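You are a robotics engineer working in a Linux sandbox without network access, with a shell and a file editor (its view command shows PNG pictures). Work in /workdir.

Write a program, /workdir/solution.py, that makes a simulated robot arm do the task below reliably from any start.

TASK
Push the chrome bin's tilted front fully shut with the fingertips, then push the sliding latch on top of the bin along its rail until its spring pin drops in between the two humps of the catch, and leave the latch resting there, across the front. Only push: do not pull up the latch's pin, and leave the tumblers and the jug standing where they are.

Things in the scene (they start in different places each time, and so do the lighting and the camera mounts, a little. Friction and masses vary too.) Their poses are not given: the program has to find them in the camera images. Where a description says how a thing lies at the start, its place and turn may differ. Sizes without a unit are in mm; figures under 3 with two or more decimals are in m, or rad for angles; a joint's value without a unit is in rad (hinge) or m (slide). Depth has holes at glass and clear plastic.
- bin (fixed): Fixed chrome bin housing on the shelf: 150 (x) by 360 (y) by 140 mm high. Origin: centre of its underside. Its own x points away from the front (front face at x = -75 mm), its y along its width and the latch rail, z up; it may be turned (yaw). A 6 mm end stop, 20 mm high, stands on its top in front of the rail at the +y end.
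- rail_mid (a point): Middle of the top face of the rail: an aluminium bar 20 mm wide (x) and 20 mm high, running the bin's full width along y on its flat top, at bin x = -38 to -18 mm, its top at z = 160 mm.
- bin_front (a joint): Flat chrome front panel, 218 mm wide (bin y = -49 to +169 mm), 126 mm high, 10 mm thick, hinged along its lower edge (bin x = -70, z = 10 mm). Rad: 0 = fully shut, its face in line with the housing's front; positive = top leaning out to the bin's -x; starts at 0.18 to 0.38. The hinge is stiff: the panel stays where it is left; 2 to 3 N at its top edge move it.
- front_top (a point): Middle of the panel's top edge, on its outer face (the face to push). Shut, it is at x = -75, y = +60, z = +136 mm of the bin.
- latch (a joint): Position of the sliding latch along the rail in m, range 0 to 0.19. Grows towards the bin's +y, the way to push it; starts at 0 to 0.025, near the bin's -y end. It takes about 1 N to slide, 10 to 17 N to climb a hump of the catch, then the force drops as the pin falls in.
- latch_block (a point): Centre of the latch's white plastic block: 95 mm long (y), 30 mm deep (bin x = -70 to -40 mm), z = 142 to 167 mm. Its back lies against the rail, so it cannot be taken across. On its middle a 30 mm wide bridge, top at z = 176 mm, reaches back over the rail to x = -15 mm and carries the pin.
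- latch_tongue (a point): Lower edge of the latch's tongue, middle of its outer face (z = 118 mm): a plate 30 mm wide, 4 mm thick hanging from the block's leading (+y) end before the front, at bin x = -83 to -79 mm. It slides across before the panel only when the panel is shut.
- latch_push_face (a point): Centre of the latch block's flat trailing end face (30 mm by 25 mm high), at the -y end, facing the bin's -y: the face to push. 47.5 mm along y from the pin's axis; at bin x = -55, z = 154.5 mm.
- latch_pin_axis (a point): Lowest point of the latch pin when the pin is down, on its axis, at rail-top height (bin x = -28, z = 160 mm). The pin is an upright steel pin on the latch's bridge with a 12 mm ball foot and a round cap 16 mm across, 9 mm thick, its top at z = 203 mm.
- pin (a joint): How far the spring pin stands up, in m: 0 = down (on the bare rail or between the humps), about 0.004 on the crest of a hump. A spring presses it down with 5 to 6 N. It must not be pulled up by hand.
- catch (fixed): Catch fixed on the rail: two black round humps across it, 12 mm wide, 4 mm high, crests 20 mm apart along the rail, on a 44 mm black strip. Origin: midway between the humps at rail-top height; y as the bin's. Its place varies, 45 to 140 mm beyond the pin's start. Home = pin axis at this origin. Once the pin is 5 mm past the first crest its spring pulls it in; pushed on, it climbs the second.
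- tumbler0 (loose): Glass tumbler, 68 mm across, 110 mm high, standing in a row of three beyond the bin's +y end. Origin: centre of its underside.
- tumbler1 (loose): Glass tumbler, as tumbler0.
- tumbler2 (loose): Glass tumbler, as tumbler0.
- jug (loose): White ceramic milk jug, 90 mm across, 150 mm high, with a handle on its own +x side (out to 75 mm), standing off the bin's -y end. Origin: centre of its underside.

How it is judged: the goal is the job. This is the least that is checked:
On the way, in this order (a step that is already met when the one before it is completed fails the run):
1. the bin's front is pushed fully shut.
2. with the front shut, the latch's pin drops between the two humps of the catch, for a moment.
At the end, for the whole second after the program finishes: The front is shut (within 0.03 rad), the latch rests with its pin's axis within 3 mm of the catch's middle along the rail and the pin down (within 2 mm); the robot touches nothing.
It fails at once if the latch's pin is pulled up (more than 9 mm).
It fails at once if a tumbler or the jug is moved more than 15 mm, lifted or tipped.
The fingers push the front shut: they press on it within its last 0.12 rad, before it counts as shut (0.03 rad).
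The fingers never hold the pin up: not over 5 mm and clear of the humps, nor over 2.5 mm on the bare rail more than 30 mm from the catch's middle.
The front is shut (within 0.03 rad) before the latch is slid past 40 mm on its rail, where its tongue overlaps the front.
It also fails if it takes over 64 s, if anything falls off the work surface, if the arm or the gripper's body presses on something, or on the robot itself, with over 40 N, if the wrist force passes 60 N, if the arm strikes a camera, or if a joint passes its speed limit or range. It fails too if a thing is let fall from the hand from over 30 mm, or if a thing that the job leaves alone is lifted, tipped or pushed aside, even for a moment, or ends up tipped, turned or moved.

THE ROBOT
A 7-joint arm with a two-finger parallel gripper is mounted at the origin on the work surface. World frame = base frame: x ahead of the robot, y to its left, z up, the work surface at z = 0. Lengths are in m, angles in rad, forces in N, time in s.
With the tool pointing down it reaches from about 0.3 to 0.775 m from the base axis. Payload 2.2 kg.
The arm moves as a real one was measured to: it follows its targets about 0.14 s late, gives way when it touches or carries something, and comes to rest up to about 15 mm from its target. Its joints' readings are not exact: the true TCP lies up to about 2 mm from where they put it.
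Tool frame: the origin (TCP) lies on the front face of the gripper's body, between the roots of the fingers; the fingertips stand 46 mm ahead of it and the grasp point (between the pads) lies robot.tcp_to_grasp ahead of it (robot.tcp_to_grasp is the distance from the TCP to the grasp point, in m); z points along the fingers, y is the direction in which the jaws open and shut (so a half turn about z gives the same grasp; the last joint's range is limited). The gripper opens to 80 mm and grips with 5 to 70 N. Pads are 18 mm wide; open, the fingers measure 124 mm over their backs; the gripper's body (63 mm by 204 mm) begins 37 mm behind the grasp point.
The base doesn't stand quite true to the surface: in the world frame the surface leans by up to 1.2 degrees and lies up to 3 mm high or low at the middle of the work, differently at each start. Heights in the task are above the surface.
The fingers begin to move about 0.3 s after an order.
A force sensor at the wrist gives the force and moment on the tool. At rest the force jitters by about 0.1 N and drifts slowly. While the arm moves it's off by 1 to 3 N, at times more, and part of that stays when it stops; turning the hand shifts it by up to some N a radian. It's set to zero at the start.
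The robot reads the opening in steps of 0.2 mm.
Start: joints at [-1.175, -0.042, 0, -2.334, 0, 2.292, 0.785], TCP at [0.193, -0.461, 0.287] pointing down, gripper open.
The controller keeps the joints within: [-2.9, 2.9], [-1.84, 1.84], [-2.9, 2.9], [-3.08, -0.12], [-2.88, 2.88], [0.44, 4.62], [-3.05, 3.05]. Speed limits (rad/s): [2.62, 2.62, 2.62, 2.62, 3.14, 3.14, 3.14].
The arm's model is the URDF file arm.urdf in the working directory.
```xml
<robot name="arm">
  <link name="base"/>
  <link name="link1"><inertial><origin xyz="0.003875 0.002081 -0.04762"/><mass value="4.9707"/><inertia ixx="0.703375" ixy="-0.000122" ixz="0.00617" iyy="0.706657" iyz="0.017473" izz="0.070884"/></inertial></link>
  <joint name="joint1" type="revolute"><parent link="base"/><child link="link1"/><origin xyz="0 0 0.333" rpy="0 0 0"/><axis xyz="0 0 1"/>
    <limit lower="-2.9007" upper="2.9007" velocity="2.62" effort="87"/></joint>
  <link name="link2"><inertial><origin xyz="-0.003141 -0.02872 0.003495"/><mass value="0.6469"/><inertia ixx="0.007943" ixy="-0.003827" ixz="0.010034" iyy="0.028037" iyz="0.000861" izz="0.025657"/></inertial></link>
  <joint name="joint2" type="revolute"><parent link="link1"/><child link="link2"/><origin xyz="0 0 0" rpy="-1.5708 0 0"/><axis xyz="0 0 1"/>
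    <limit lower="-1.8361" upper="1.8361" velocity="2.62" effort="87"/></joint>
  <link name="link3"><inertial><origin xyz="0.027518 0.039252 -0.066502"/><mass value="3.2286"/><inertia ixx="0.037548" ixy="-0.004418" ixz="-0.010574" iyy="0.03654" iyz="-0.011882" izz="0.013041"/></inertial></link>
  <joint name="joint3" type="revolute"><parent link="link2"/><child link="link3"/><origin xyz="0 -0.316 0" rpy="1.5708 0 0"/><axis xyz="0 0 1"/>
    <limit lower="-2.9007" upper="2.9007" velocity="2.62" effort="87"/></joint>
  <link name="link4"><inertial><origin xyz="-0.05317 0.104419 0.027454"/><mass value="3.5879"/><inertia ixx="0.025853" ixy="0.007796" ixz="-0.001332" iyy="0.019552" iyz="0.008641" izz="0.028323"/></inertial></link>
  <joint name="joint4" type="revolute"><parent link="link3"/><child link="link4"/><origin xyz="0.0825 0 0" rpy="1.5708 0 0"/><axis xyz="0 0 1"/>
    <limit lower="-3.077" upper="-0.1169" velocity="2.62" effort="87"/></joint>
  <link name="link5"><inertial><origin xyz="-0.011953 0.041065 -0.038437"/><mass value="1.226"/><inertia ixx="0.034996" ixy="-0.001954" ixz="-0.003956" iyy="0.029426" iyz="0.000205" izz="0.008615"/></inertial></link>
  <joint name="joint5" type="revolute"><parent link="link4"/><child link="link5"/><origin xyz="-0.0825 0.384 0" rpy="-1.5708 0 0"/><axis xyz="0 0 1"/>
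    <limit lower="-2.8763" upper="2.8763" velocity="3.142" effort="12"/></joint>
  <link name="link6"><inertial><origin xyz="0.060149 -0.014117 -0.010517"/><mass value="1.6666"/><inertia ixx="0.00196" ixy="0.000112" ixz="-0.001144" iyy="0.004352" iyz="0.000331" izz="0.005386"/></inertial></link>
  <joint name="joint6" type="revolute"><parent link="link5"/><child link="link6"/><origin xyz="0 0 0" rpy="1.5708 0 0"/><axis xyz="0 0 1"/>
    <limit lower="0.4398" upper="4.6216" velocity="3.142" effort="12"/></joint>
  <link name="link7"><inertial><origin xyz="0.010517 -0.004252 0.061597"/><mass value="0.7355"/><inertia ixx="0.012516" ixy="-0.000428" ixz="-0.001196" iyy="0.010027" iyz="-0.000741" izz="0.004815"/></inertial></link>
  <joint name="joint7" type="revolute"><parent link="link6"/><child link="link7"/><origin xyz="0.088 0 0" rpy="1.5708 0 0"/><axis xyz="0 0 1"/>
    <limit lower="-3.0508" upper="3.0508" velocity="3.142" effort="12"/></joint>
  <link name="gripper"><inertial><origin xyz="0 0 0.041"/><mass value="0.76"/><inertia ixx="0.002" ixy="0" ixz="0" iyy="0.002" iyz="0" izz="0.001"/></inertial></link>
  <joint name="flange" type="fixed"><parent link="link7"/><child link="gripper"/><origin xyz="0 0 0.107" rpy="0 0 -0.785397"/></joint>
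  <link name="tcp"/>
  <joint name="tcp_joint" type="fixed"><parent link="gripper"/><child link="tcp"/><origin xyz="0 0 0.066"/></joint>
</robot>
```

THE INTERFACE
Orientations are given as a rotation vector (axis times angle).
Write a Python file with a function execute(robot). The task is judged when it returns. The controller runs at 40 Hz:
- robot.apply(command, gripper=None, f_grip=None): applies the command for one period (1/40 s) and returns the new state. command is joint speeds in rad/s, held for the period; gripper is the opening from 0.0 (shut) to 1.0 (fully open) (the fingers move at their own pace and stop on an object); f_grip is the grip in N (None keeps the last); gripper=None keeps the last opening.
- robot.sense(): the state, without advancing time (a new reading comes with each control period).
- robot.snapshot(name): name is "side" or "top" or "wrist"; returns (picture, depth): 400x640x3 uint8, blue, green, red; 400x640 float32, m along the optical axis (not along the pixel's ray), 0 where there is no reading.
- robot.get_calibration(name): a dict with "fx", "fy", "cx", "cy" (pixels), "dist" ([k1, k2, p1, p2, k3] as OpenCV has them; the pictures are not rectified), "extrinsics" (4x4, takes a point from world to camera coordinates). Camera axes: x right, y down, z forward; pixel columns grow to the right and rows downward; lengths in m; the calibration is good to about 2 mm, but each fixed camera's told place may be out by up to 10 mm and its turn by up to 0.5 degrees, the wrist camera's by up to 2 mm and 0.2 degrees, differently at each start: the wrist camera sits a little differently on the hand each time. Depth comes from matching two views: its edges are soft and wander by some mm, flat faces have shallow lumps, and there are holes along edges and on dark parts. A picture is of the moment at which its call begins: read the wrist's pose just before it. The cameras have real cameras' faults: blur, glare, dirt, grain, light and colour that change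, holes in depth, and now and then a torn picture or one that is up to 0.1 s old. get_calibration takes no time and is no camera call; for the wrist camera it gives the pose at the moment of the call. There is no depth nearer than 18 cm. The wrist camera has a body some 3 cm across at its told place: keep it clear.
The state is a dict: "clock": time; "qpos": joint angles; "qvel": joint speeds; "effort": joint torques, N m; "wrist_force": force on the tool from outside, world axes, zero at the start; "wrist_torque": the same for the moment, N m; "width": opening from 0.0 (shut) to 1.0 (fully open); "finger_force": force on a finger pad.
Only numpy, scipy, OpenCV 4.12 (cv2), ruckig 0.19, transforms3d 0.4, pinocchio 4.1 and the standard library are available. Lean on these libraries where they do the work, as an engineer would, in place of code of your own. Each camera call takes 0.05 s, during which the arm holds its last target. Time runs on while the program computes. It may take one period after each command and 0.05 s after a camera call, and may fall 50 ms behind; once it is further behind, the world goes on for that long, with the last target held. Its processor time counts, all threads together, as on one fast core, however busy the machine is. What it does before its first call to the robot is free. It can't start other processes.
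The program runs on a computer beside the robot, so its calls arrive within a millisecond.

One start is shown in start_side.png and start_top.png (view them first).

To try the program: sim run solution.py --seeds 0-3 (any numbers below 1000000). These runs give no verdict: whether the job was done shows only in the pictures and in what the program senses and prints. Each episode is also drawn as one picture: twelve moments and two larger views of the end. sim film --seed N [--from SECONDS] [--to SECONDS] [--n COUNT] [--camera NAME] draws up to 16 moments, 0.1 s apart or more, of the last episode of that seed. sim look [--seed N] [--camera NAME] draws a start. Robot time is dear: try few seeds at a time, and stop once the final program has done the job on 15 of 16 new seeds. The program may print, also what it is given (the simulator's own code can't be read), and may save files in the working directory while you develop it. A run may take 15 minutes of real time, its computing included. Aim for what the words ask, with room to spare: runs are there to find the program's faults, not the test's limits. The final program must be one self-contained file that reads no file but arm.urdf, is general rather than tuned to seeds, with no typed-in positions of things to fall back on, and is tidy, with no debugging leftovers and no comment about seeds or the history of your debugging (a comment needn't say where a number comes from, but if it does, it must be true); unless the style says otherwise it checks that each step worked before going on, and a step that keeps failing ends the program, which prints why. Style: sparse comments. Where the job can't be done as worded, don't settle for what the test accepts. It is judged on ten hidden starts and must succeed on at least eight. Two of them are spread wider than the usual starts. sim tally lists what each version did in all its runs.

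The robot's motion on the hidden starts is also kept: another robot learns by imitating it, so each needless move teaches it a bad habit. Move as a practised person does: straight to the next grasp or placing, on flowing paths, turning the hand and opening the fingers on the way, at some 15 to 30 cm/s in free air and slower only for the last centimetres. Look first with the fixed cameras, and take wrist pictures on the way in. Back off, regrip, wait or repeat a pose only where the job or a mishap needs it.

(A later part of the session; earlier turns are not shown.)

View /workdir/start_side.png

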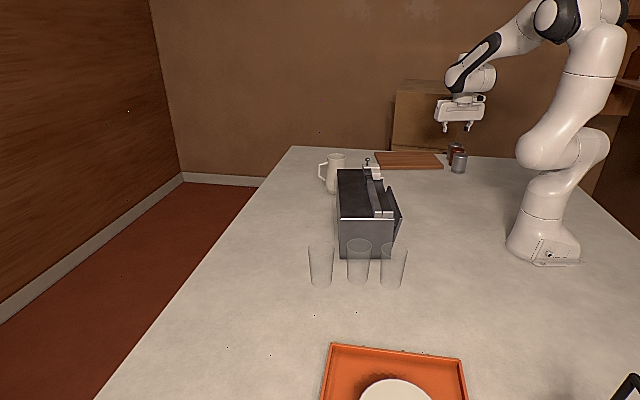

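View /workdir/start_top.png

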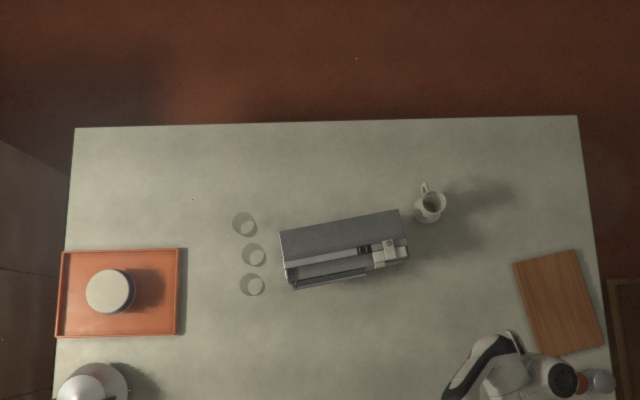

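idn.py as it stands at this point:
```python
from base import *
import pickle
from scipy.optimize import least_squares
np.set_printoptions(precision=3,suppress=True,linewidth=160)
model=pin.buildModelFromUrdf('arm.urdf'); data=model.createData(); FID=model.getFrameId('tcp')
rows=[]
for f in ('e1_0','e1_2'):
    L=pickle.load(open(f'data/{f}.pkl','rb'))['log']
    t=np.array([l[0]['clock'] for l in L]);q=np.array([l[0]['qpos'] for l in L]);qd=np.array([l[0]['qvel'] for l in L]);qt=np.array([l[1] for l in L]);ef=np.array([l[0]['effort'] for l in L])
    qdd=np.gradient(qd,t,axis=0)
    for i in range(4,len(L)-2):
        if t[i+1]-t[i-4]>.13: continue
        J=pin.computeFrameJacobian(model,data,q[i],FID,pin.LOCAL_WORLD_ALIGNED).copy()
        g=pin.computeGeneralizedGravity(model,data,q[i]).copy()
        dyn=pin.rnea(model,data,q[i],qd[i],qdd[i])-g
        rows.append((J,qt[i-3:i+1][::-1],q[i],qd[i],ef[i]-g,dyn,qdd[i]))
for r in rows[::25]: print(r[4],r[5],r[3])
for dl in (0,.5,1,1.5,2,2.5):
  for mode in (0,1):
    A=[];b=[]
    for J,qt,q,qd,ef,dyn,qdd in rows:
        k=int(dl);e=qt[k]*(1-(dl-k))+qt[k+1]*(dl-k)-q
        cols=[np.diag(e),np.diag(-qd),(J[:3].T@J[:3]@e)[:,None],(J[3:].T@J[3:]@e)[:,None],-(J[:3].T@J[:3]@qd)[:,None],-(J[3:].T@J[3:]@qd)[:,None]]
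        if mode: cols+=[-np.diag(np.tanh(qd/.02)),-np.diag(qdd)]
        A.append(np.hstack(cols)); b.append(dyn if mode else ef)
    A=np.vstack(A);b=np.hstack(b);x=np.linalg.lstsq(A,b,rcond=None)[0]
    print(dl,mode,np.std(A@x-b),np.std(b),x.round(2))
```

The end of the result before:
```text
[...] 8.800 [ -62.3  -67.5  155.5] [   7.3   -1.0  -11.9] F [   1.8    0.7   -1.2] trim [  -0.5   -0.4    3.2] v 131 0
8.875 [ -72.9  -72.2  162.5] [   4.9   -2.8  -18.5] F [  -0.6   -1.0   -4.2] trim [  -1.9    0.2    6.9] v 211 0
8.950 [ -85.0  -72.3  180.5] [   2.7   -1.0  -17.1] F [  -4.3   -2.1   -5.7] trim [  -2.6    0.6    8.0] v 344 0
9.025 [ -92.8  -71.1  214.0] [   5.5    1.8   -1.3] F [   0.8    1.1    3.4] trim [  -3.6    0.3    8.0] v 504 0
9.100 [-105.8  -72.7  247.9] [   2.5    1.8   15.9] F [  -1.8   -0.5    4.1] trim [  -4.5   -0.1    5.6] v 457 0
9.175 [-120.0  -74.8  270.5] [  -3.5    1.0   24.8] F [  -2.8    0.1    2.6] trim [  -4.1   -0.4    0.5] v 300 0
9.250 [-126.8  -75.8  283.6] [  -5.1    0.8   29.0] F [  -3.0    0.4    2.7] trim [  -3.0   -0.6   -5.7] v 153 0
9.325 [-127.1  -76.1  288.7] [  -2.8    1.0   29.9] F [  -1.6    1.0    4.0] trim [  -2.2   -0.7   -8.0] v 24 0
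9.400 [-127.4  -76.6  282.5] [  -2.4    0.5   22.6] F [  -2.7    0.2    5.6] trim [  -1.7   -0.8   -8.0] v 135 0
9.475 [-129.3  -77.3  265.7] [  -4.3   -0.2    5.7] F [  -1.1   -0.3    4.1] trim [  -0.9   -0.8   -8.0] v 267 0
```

```bash
cd /workdir; cat > idn.py <<'E'
import numpy as np,pinocchio as pin,pickle
from scipy.optimize import least_squares
np.set_printoptions(precision=3,suppress=True,linewidth=160)
model=pin.buildModelFromUrdf('arm.urdf'); data=model.createData(); FID=model.getFrameId('tcp')
H=.005;segs=[]
def add(t,q,qd,qt,a,b):
    ts=np.arange(a,b,H); I=lambda x,tt=t:np.stack([np.interp(ts,tt,x[:,j]) for j in range(7)],1)
    tk=np.r_[t,t[1:]-.025+1e-6];qk=np.r_[qt,qt[:-1]];o=np.argsort(tk)
    Q,QD=I(q),I(qd);M=[];A=[];B=[];C=[]
    for x,v in zip(Q,QD):
        J=pin.computeFrameJacobian(model,data,x,FID,pin.LOCAL_WORLD_ALIGNED).copy();m=pin.crba(model,data,x).copy()
        M.append(np.triu(m)+np.triu(m,1).T);A.append(J[:3].T@J[:3]);B.append(J[3:].T@J[3:]);C.append(pin.nonLinearEffects(model,data,x,v)-pin.computeGeneralizedGravity(model,data,x))
    segs.append((ts,Q,QD,tk[o],qk[o],*map(np.array,(M,A,B,C))))
for f in('e1_0','e1_2'):
    L=pickle.load(open(f'data/{f}.pkl','rb'))['log']
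    add(*[np.array(x) for x in zip(*[(l[0]['clock'],l[0]['qpos'],l[0]['qvel'],l[1]) for l in L])],.15,6.9)
L=pickle.load(open('data/r0.pkl','rb'))['log'];L=list({l['s']['clock']:l for l in L}.values())
X=[np.array(x) for x in zip(*[(l['s']['clock'],l['s']['qpos'],l['s']['qvel'],l['target']) for l in L])]
for a,b in((.1,3.1),(4.2,6.2),(8.5,9.45)): add(*X,a,b)
def res(p):
    Kq,Dq,F,b=p[:7],p[7:14],p[14:21],p[21:28];kx,kr,dx,dr,dl,arm=p[28:];out=[]
    for ts,Q,QD,tk,qk,M,A,B,C in segs:
        qt=np.stack([np.interp(ts-dl,tk,qk[:,j]) for j in range(7)],1)
        K=np.diag(Kq)+kx*A+kr*B;D=np.diag(Dq)+dx*A+dr*B;Mm=M+np.eye(7)*arm
        fr=F/np.maximum(abs(QD),.01);Wi=np.linalg.inv(Mm+H*D+H*fr[:,:,None]*np.eye(7))
        q=Q[0].copy();v=QD[0].copy();o=np.empty_like(Q)
        for i in range(len(ts)):
            o[i]=q;v=Wi[i]@(Mm[i]@v+H*(K[i]@(qt[i]-q)+b-C[i]));q=q+H*v
        out.append((o-Q)[::5].ravel())
    return np.concatenate(out)*1e3
p0=np.r_[40,30,50,25,35,25,10,4,6,5,5,3,2,1,.5,.8,.5,.8,1,.5,.35,np.zeros(7),400,15,37,2,.02,.1]
sc=np.abs(p0);sc[21:28]=.5
print(res(p0).std())
r=least_squares(lambda p:np.r_[res(p),5*(p-p0)/sc],p0,x_scale=sc,max_nfev=15,diff_step=None)
print(res(r.x).std());print(r.x[:28].reshape(4,7),r.x[28:]);np.save('data/plant.npy',r.x)
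E
OMP_NUM_THREADS=1 python3 idn.py
```

View /workdir/pics/film_12_0.png

```text
67.64241489728636
51.79698725719504
[[17.137 33.081 55.715 22.11  17.289 24.243 10.621]
 [ 3.113  8.092  6.387  5.302  1.013  2.335 -0.785]
 [ 0.649  0.906  0.488  0.8    1.653  0.521  1.238]
 [-0.076  0.137  0.064  0.062  0.783  0.108 -1.695]] [357.82   20.247  14.531   2.748   0.008  -0.007]
/workdir/idn.py:28: RuntimeWarning: overflow encountered in matmul
  o[i]=q;v=Wi[i]@(Mm[i]@v+H*(K[i]@(qt[i]-q)+b-C[i]));q=q+H*v
/workdir/idn.py:28: RuntimeWarning: invalid value encountered in matmul
  o[i]=q;v=Wi[i]@(Mm[i]@v+H*(K[i]@(qt[i]-q)+b-C[i]));q=q+H*v
/workdir/idn.py:28: RuntimeWarning: invalid value encountered in add
  o[i]=q;v=Wi[i]@(Mm[i]@v+H*(K[i]@(qt[i]-q)+b-C[i]));q=q+H*v
/workdir/idn.py:30: RuntimeWarning: overflow encountered in multiply
  return np.concatenate(out)*1e3
scipy/optimize/_lsq/trf.py:527: RuntimeWarning: overflow encountered in dot
  cost_new = 0.5 * np.dot(f_new, f_new)
```

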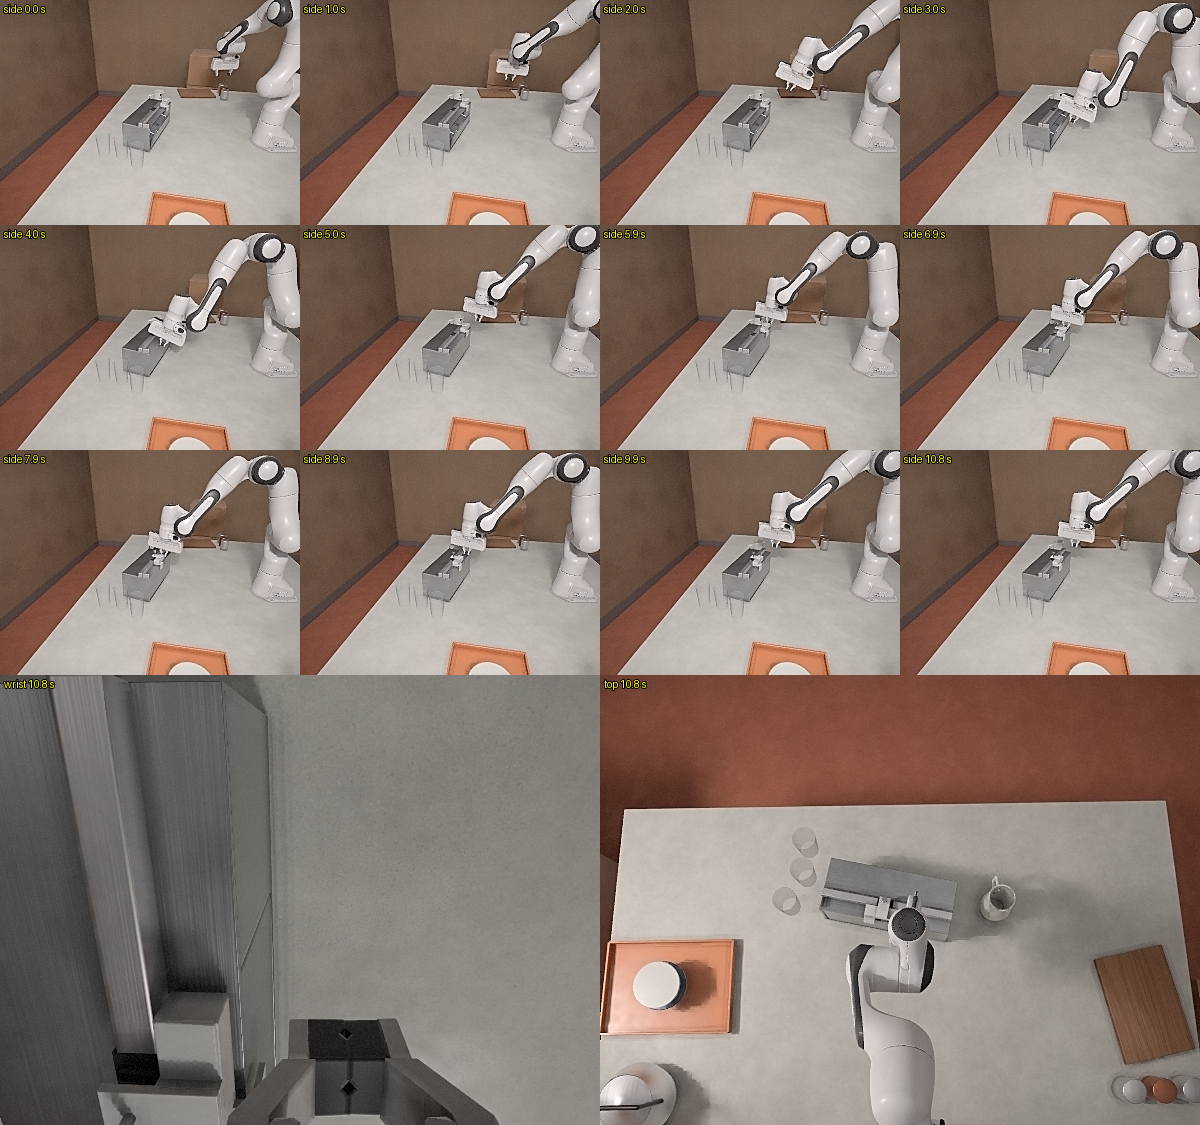

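```bash
cd /workdir; cat > v.py <<'E'
import pickle,numpy as np
np.set_printoptions(suppress=True,linewidth=200,formatter={'float':lambda x:'%6.0f'%x})
L=pickle.load(open('data/r0.pkl','rb'))['log']
for i,l in enumerate(L):
    if l['t']<1.0 or 8.6<l['t'] or 7.7<l['t']<7.75: print('%.3f'%l['t'],(l['target']-l['s']['qpos'])*1e3,(l['target']-L[i-1]['target'])*40e3,l['s']['qvel']*1e3)
E
python3 v.py; sed -n '/^print(res(p0)/q;p' idn.py > t.py; cat >> t.py <<'E'
r=res(p0).reshape(-1,7);i=0
for s in segs:
    n=len(s[0][::5]);print(r[i:i+n].mean(0),r[i:i+n].std(0));i+=n
E
python3 t.py
```

```text
0.075 [     1     -0     -1     -0      0      0      1] [-44397  -1713    -18    102    -15  -4151 -68583] [    -1     -2      1     -1      1      0     -0]
0.100 [     2     -1     -0     -2     -0      1      3] [    12    -42     27    -50     -5     30     42] [    -0     -1     -1     -2      1      0     -0]
0.125 [     4     -4     -0     -5     -0      3      7] [    92   -113      3   -134      1     70    166] [     1      2      1     -1      1      2     -1]
0.150 [     8    -10     -0    -12     -0      6     15] [   174   -216     -4   -259     -2    125    315] [    -1     -1     -1     -1      2      1      0]
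0.175 [    16    -18     -0    -22     -0     11     27] [   297   -336      4   -416     -2    212    505] [     6     -0     -0     -5      0      3     -0]
0.200 [    25    -31     -0    -37     -0     19     46] [   407   -505     -2   -597      5    298    749] [    23      1     -1    -14     -1      3      7]
0.225 [    38    -48     -0    -56      0     29     68] [   527   -694      1   -788      2    400    909] [    52     -1      1    -30      0      1     91]
0.250 [    51    -70     -0    -78     -0     41     88] [   624   -889     -3   -931     -2    502    985] [    98     -8     -1    -64     -0     38    217]
0.275 [    65    -93     -0   -100      0     50    108] [   683   -952      2   -996      1    463   1070] [   159    -40      0   -121      1    118    348]
0.300 [    78   -117     -0   -123     -0     55    125] [   709  -1015     -2  -1064     -4    323   1095] [   238    -89      1   -197      1    194    476]
0.325 [    88   -141     -1   -145     -0     55    138] [   679  -1078     -3  -1132     -1    235   1031] [   321   -154      1   -281      0    241    599]
0.350 [    95   -165     -1   -167     -0     54    146] [   635  -1139     -3  -1193      2    226   1005] [   406   -231      6   -374      1    252    705]
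0.375 [    98   -188     -1   -188     -0     55    152] [   557  -1192    -18  -1244     -3    277    987] [   484   -322     15   -467     -1    244    802]
0.400 [    97   -209     -3   -200      0     57    154] [   470  -1233    -40  -1027      6    317    927] [   549   -418     23   -566      0    240    885]
0.425 [    92   -229     -5   -201     -0     58    153] [   390  -1261    -52   -646     -3    301    848] [   596   -518     29   -655     -1    258    954]
0.450 [    85   -235     -7   -194      0     57    147] [   324   -794    -64   -405      3    211    748] [   623   -622     34   -718     -1    302   1002]
0.475 [    76   -227    -10   -182      0     50    138] [   285   -348    -73   -233      0     70    672] [   630   -715     37   -747     -1    332   1015]
0.500 [    68   -210    -12   -167      0     43    130] [   276    -85    -74   -152     -0     39    663] [   616   -790     31   -743     -1    302   1004]
0.525 [    61   -186    -14   -152      0     42    122] [   316    143    -49   -138     -0    224    688] [   589   -832     23   -720      0    233    969]
0.550 [    56   -161    -16   -138     -0     49    118] [   390    177    -34   -147     -2    472    784] [   551   -842     10   -688     -0    176    928]
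0.575 [    56   -135    -16   -125      0     60    118] [   510    207      2   -162      1    633    897] [   507   -821     -3   -658      2    167    886]
0.600 [    60   -109    -15   -114     -0     72    122] [   654    238     24   -177     -5    643   1038] [   464   -773     -1   -626      3    211    853]
0.625 [    69    -84    -15   -104     -0     79    130] [   804    267     -6   -210     -3    521   1150] [   438   -705      0   -597      2    276    838]
0.650 [    80    -60    -15    -95     -0     81    139] [   896    292     -2   -247      2    387   1214] [   435   -618     -2   -565      0    327    844]
0.675 [    92    -38    -15    -89     -0     80    149] [   927    312      4   -292      4    311   1235] [   455   -520     -1   -534     -1    346    867]
0.700 [   103    -22    -15    -83      0     79    157] [   902    161     -1   -310      2    297   1212] [   497   -411     -1   -510     -1    337    904]
0.725 [   110    -22    -15    -78      0     78    162] [   815   -347      0   -286     -0    300   1145] [   553   -305     -1   -487      2    332    950]
0.750 [   113    -30    -15    -73     -0     75    164] [   696   -559     -1   -251     -6    221   1053] [   611   -210     -2   -463     -0    358    998]
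0.775 [   111    -44    -15    -67      0     66    162] [   570   -749      3   -224      5     18    950] [   662   -137      2   -426     -1    403   1037]
0.800 [   106    -64    -15    -63      0     51    158] [   464   -901     -9   -255      3   -198    870] [   697    -97      0   -381      1    422   1062]
0.825 [    98    -86    -15    -63     -0     33    152] [   397   -977      3   -320     -6   -283    820] [   713    -84      0   -323      1    389   1070]
0.850 [    90   -108    -15    -66     -0     20    145] [   378   -999     -0   -434      1   -198    813] [   706   -105     -0   -270     -0    315   1061]
0.875 [    83   -129    -15    -73     -0     12    140] [   422   -927      1   -516      1    -15    850] [   681   -145     -1   -225      1    227   1039]
0.900 [    79   -144    -15    -82     -0     12    138] [   505   -806      3   -584     -3    187    921] [   645   -207      0   -198      1    155   1010]
0.925 [    79   -154    -15    -93     -0     18    138] [   611   -616     -4   -607      1    341   1009] [   606   -278     -1   -194      0    116    984]
0.950 [    82   -156    -15   -102     -0     25    141] [   727   -413      3   -575      1    422   1090] [   578   -347     -1   -210     -1    104    965]
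0.975 [    88   -152    -15   -109      0     35    146] [   807   -209     -1   -503      2    468   1160] [   559   -405      0   -242     -0    114    955]
7.700 [    24     18     -2     29     -0    -16     30] [   129     68     -5     43    -18     52     14] [    -1      2      0      7      4    -18     32]
7.725 [    28     19     -2     30     -0    -15     32] [   149     39     -1     40     -6     24     83] [     4     -0     -2      6     -2     -9     12]
8.600 [   -26     -6      4      4      1     -4    -32] [  -266   -263     -3   -213     -1    -45   -320] [   -38     -2      1      2      2      3    -26]
8.625 [   -31    -16      4     -4      1     -7    -37] [  -252   -403     -3   -329     -5   -105   -260] [   -61     -0     -1      2      3     -1    -64]
8.650 [   -34    -32      4    -15      1    -11    -40] [  -206   -622      5   -446     -2   -168   -178] [   -86      2      1     -1     -0      0    -99]
8.675 [   -35    -54      4    -30      1    -18    -39] [  -141   -871     -5   -576      7   -284    -95] [  -114     -5     -3     -1     -2     -4   -126]
8.700 [   -33    -77      4    -48      1    -28    -37] [   -48   -947     10   -744      3   -401    -22] [  -139    -19     -0     -2     -1      2   -136]
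8.725 [   -28   -102      4    -71      1    -42    -32] [    49  -1027     -6   -913     -2   -564     24] [  -156    -59      0    -17     -1    -29   -139]
8.750 [   -21   -127      4    -94      1    -55    -27] [   134  -1117     -1   -963     -0   -609     84] [  -162   -122     -1    -56      0   -123   -139]
8.775 [   -12   -154      4   -117      1    -63    -20] [   198  -1211      3  -1010     -2   -505    144] [  -155   -204      0   -120     -0   -243   -128]
8.800 [    -3   -180      4   -139      1    -67    -13] [   232  -1302     -3  -1042      1   -429    175] [  -132   -300     -1   -203      0   -334   -109]
8.825 [     6   -206      4   -152      1    -70     -6] [   221  -1385      3   -736     -2   -504    183] [   -97   -409     -3   -292     -1   -383    -75]
8.850 [    12   -230      4   -156      1    -78     -1] [   172  -1458      4   -494      2   -675    134] [   -52   -525     -3   -374     -1   -400    -38]
8.875 [    15   -254      4   -152      1    -89      2] [    91  -1517      0   -259      0   -869     77] [    -3   -647     -0   -426     -0   -408      1]
8.900 [    14   -275      4   -144      1   -104      1] [   -18  -1561     -6   -102     -1  -1002    -10] [    16   -773     16   -450      4   -436      3]
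8.925 [    13   -293      2   -135      1   -109      2] [   -23  -1561    -52   -101    -10   -648     30] [    29   -901     20   -435      0   -495      1]
8.950 [    11   -306      0   -134      1    -90      2] [   -63  -1499    -48   -353      9    240     16] [    41  -1026     20   -392      1   -531     -1]
8.975 [     7   -301     -1   -132      1    -86      2] [  -106   -865    -42   -293     -3   -363     -4] [    43  -1150     13   -356     -1   -465      0]
9.000 [     3   -274     -2   -132      1    -90      1] [  -119   -117    -16   -363      5   -621    -32] [    41  -1245      5   -326      0   -463     -2]
9.025 [    -1   -245     -2   -135      1    -90      1] [  -123   -121      5   -420     -3   -526    -39] [    26  -1303     -1   -313      3   -597      2]
9.050 [    -3   -215     -1   -135      1    -74     -1] [   -81   -114     14   -363     -6    -29    -54] [     2  -1316     -2   -331     -0   -754     -1]
9.075 [    -4   -185     -1   -133      1    -47     -2] [   -13    -63      1   -269      8    273    -35] [    -3  -1288     -4   -373      2   -789      1]
9.100 [    -4   -153     -1   -124      1    -20     -3] [   -23     11      6    -35     -5    328    -39] [    -1  -1226     -2   -427      0   -692      0]
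9.125 [    -5   -121     -1   -107      1      4     -3] [   -27     97      4    243      4    385    -28] [    -1  -1138      1   -470     -1   -514     -1]
9.150 [    -6    -89     -1    -84      1     26     -4] [   -29    191     -5    448      2    443    -27] [    -1  -1023     -0   -491     -2   -298     -2]
9.175 [    -6    -58     -1    -59      1     43     -5] [   -30    287      4    485      2    502    -29] [     0   -890      1   -480     -1    -77      0]
9.200 [    -7    -28     -1    -35      1     56     -6] [   -31    382     -3    518     -3    528    -35] [    -2   -747      2   -419      1     -1      0]
9.225 [    -8      1     -1    -12      1     55     -6] [   -24    472     -3    546     -3    -11    -29] [    -1   -594      1   -334      3    101      0]
9.250 [    -8     27     -1      6      1     51     -7] [   -26    557      3    417     -5    -17    -27] [    -3   -439      0   -241      4    160     -1]
9.275 [    -9     52     -1     13      1     49     -8] [   -16    633      2    105     -2     88    -22] [    -5   -281      2   -145      1    160      2]
9.300 [    -9     75     -1     13      1     53     -8] [    -8    697     -4   -100      8    306    -28] [   -10   -128     -0    -66     -1    136      1]
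9.325 [    -8     91     -1     30      1     30     -9] [     7    606      4    625      3   -790    -16] [   -11     20     -3    -23      0    119      0]
9.350 [    -8    106     -1     31      1      9     -9] [     4    642      7     35     -2   -761    -14] [   -12    117     -0      2     -3     25      2]
9.375 [    -7    118     -1     31      1      4     -9] [    14    672     -7     14      7   -196    -15] [   -10    210      1      0     -6    -10     -2]
9.400 [    -7    129     -1     34      1      8     -9] [    12    695     -2     84      8    127      1] [   -10    309      0      2     -2    -27     -3]
9.425 [    -6    138     -1     36      1     11    -10] [    16    712      1    101     -9    102     -5] [    -8    401      0      0      1     -9      1]
9.450 [    -5    145     -1     39      1     11    -10] [    11    722      0    127     -8      4    -13] [    -6    485      0      2      2     -1      2]
9.475 [    -5    118     -1     43      1     10    -10] [     4   -553      0    138     -3    -29     -8] [    -2    561     -1      0      1      1      1]
[ 0.206 -5.561 -3.764  2.22   0.593  0.321  3.09 ] [18.176  8.943 21.389  5.82   4.664  3.993  5.94 ]
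[ -0.731   4.709  -4.418   2.648 -79.291   0.197 210.264] [ 14.007  16.676  15.572   6.025  69.618   4.169 188.165]
[ 11.488 -10.292  -6.738  -2.172   1.731  -1.094   6.048] [4.476 9.605 3.031 5.053 0.5   5.593 3.788]
[ -3.148 -10.696   0.965  -2.219  -0.662  -5.245  -0.685] [2.82  8.217 0.692 6.013 0.42  4.384 1.923]
[ -0.761 -13.853  -0.291  -6.001  -0.219  -9.057  -0.484] [ 0.817 10.079  0.482  5.691  0.114  7.419  0.524]
```

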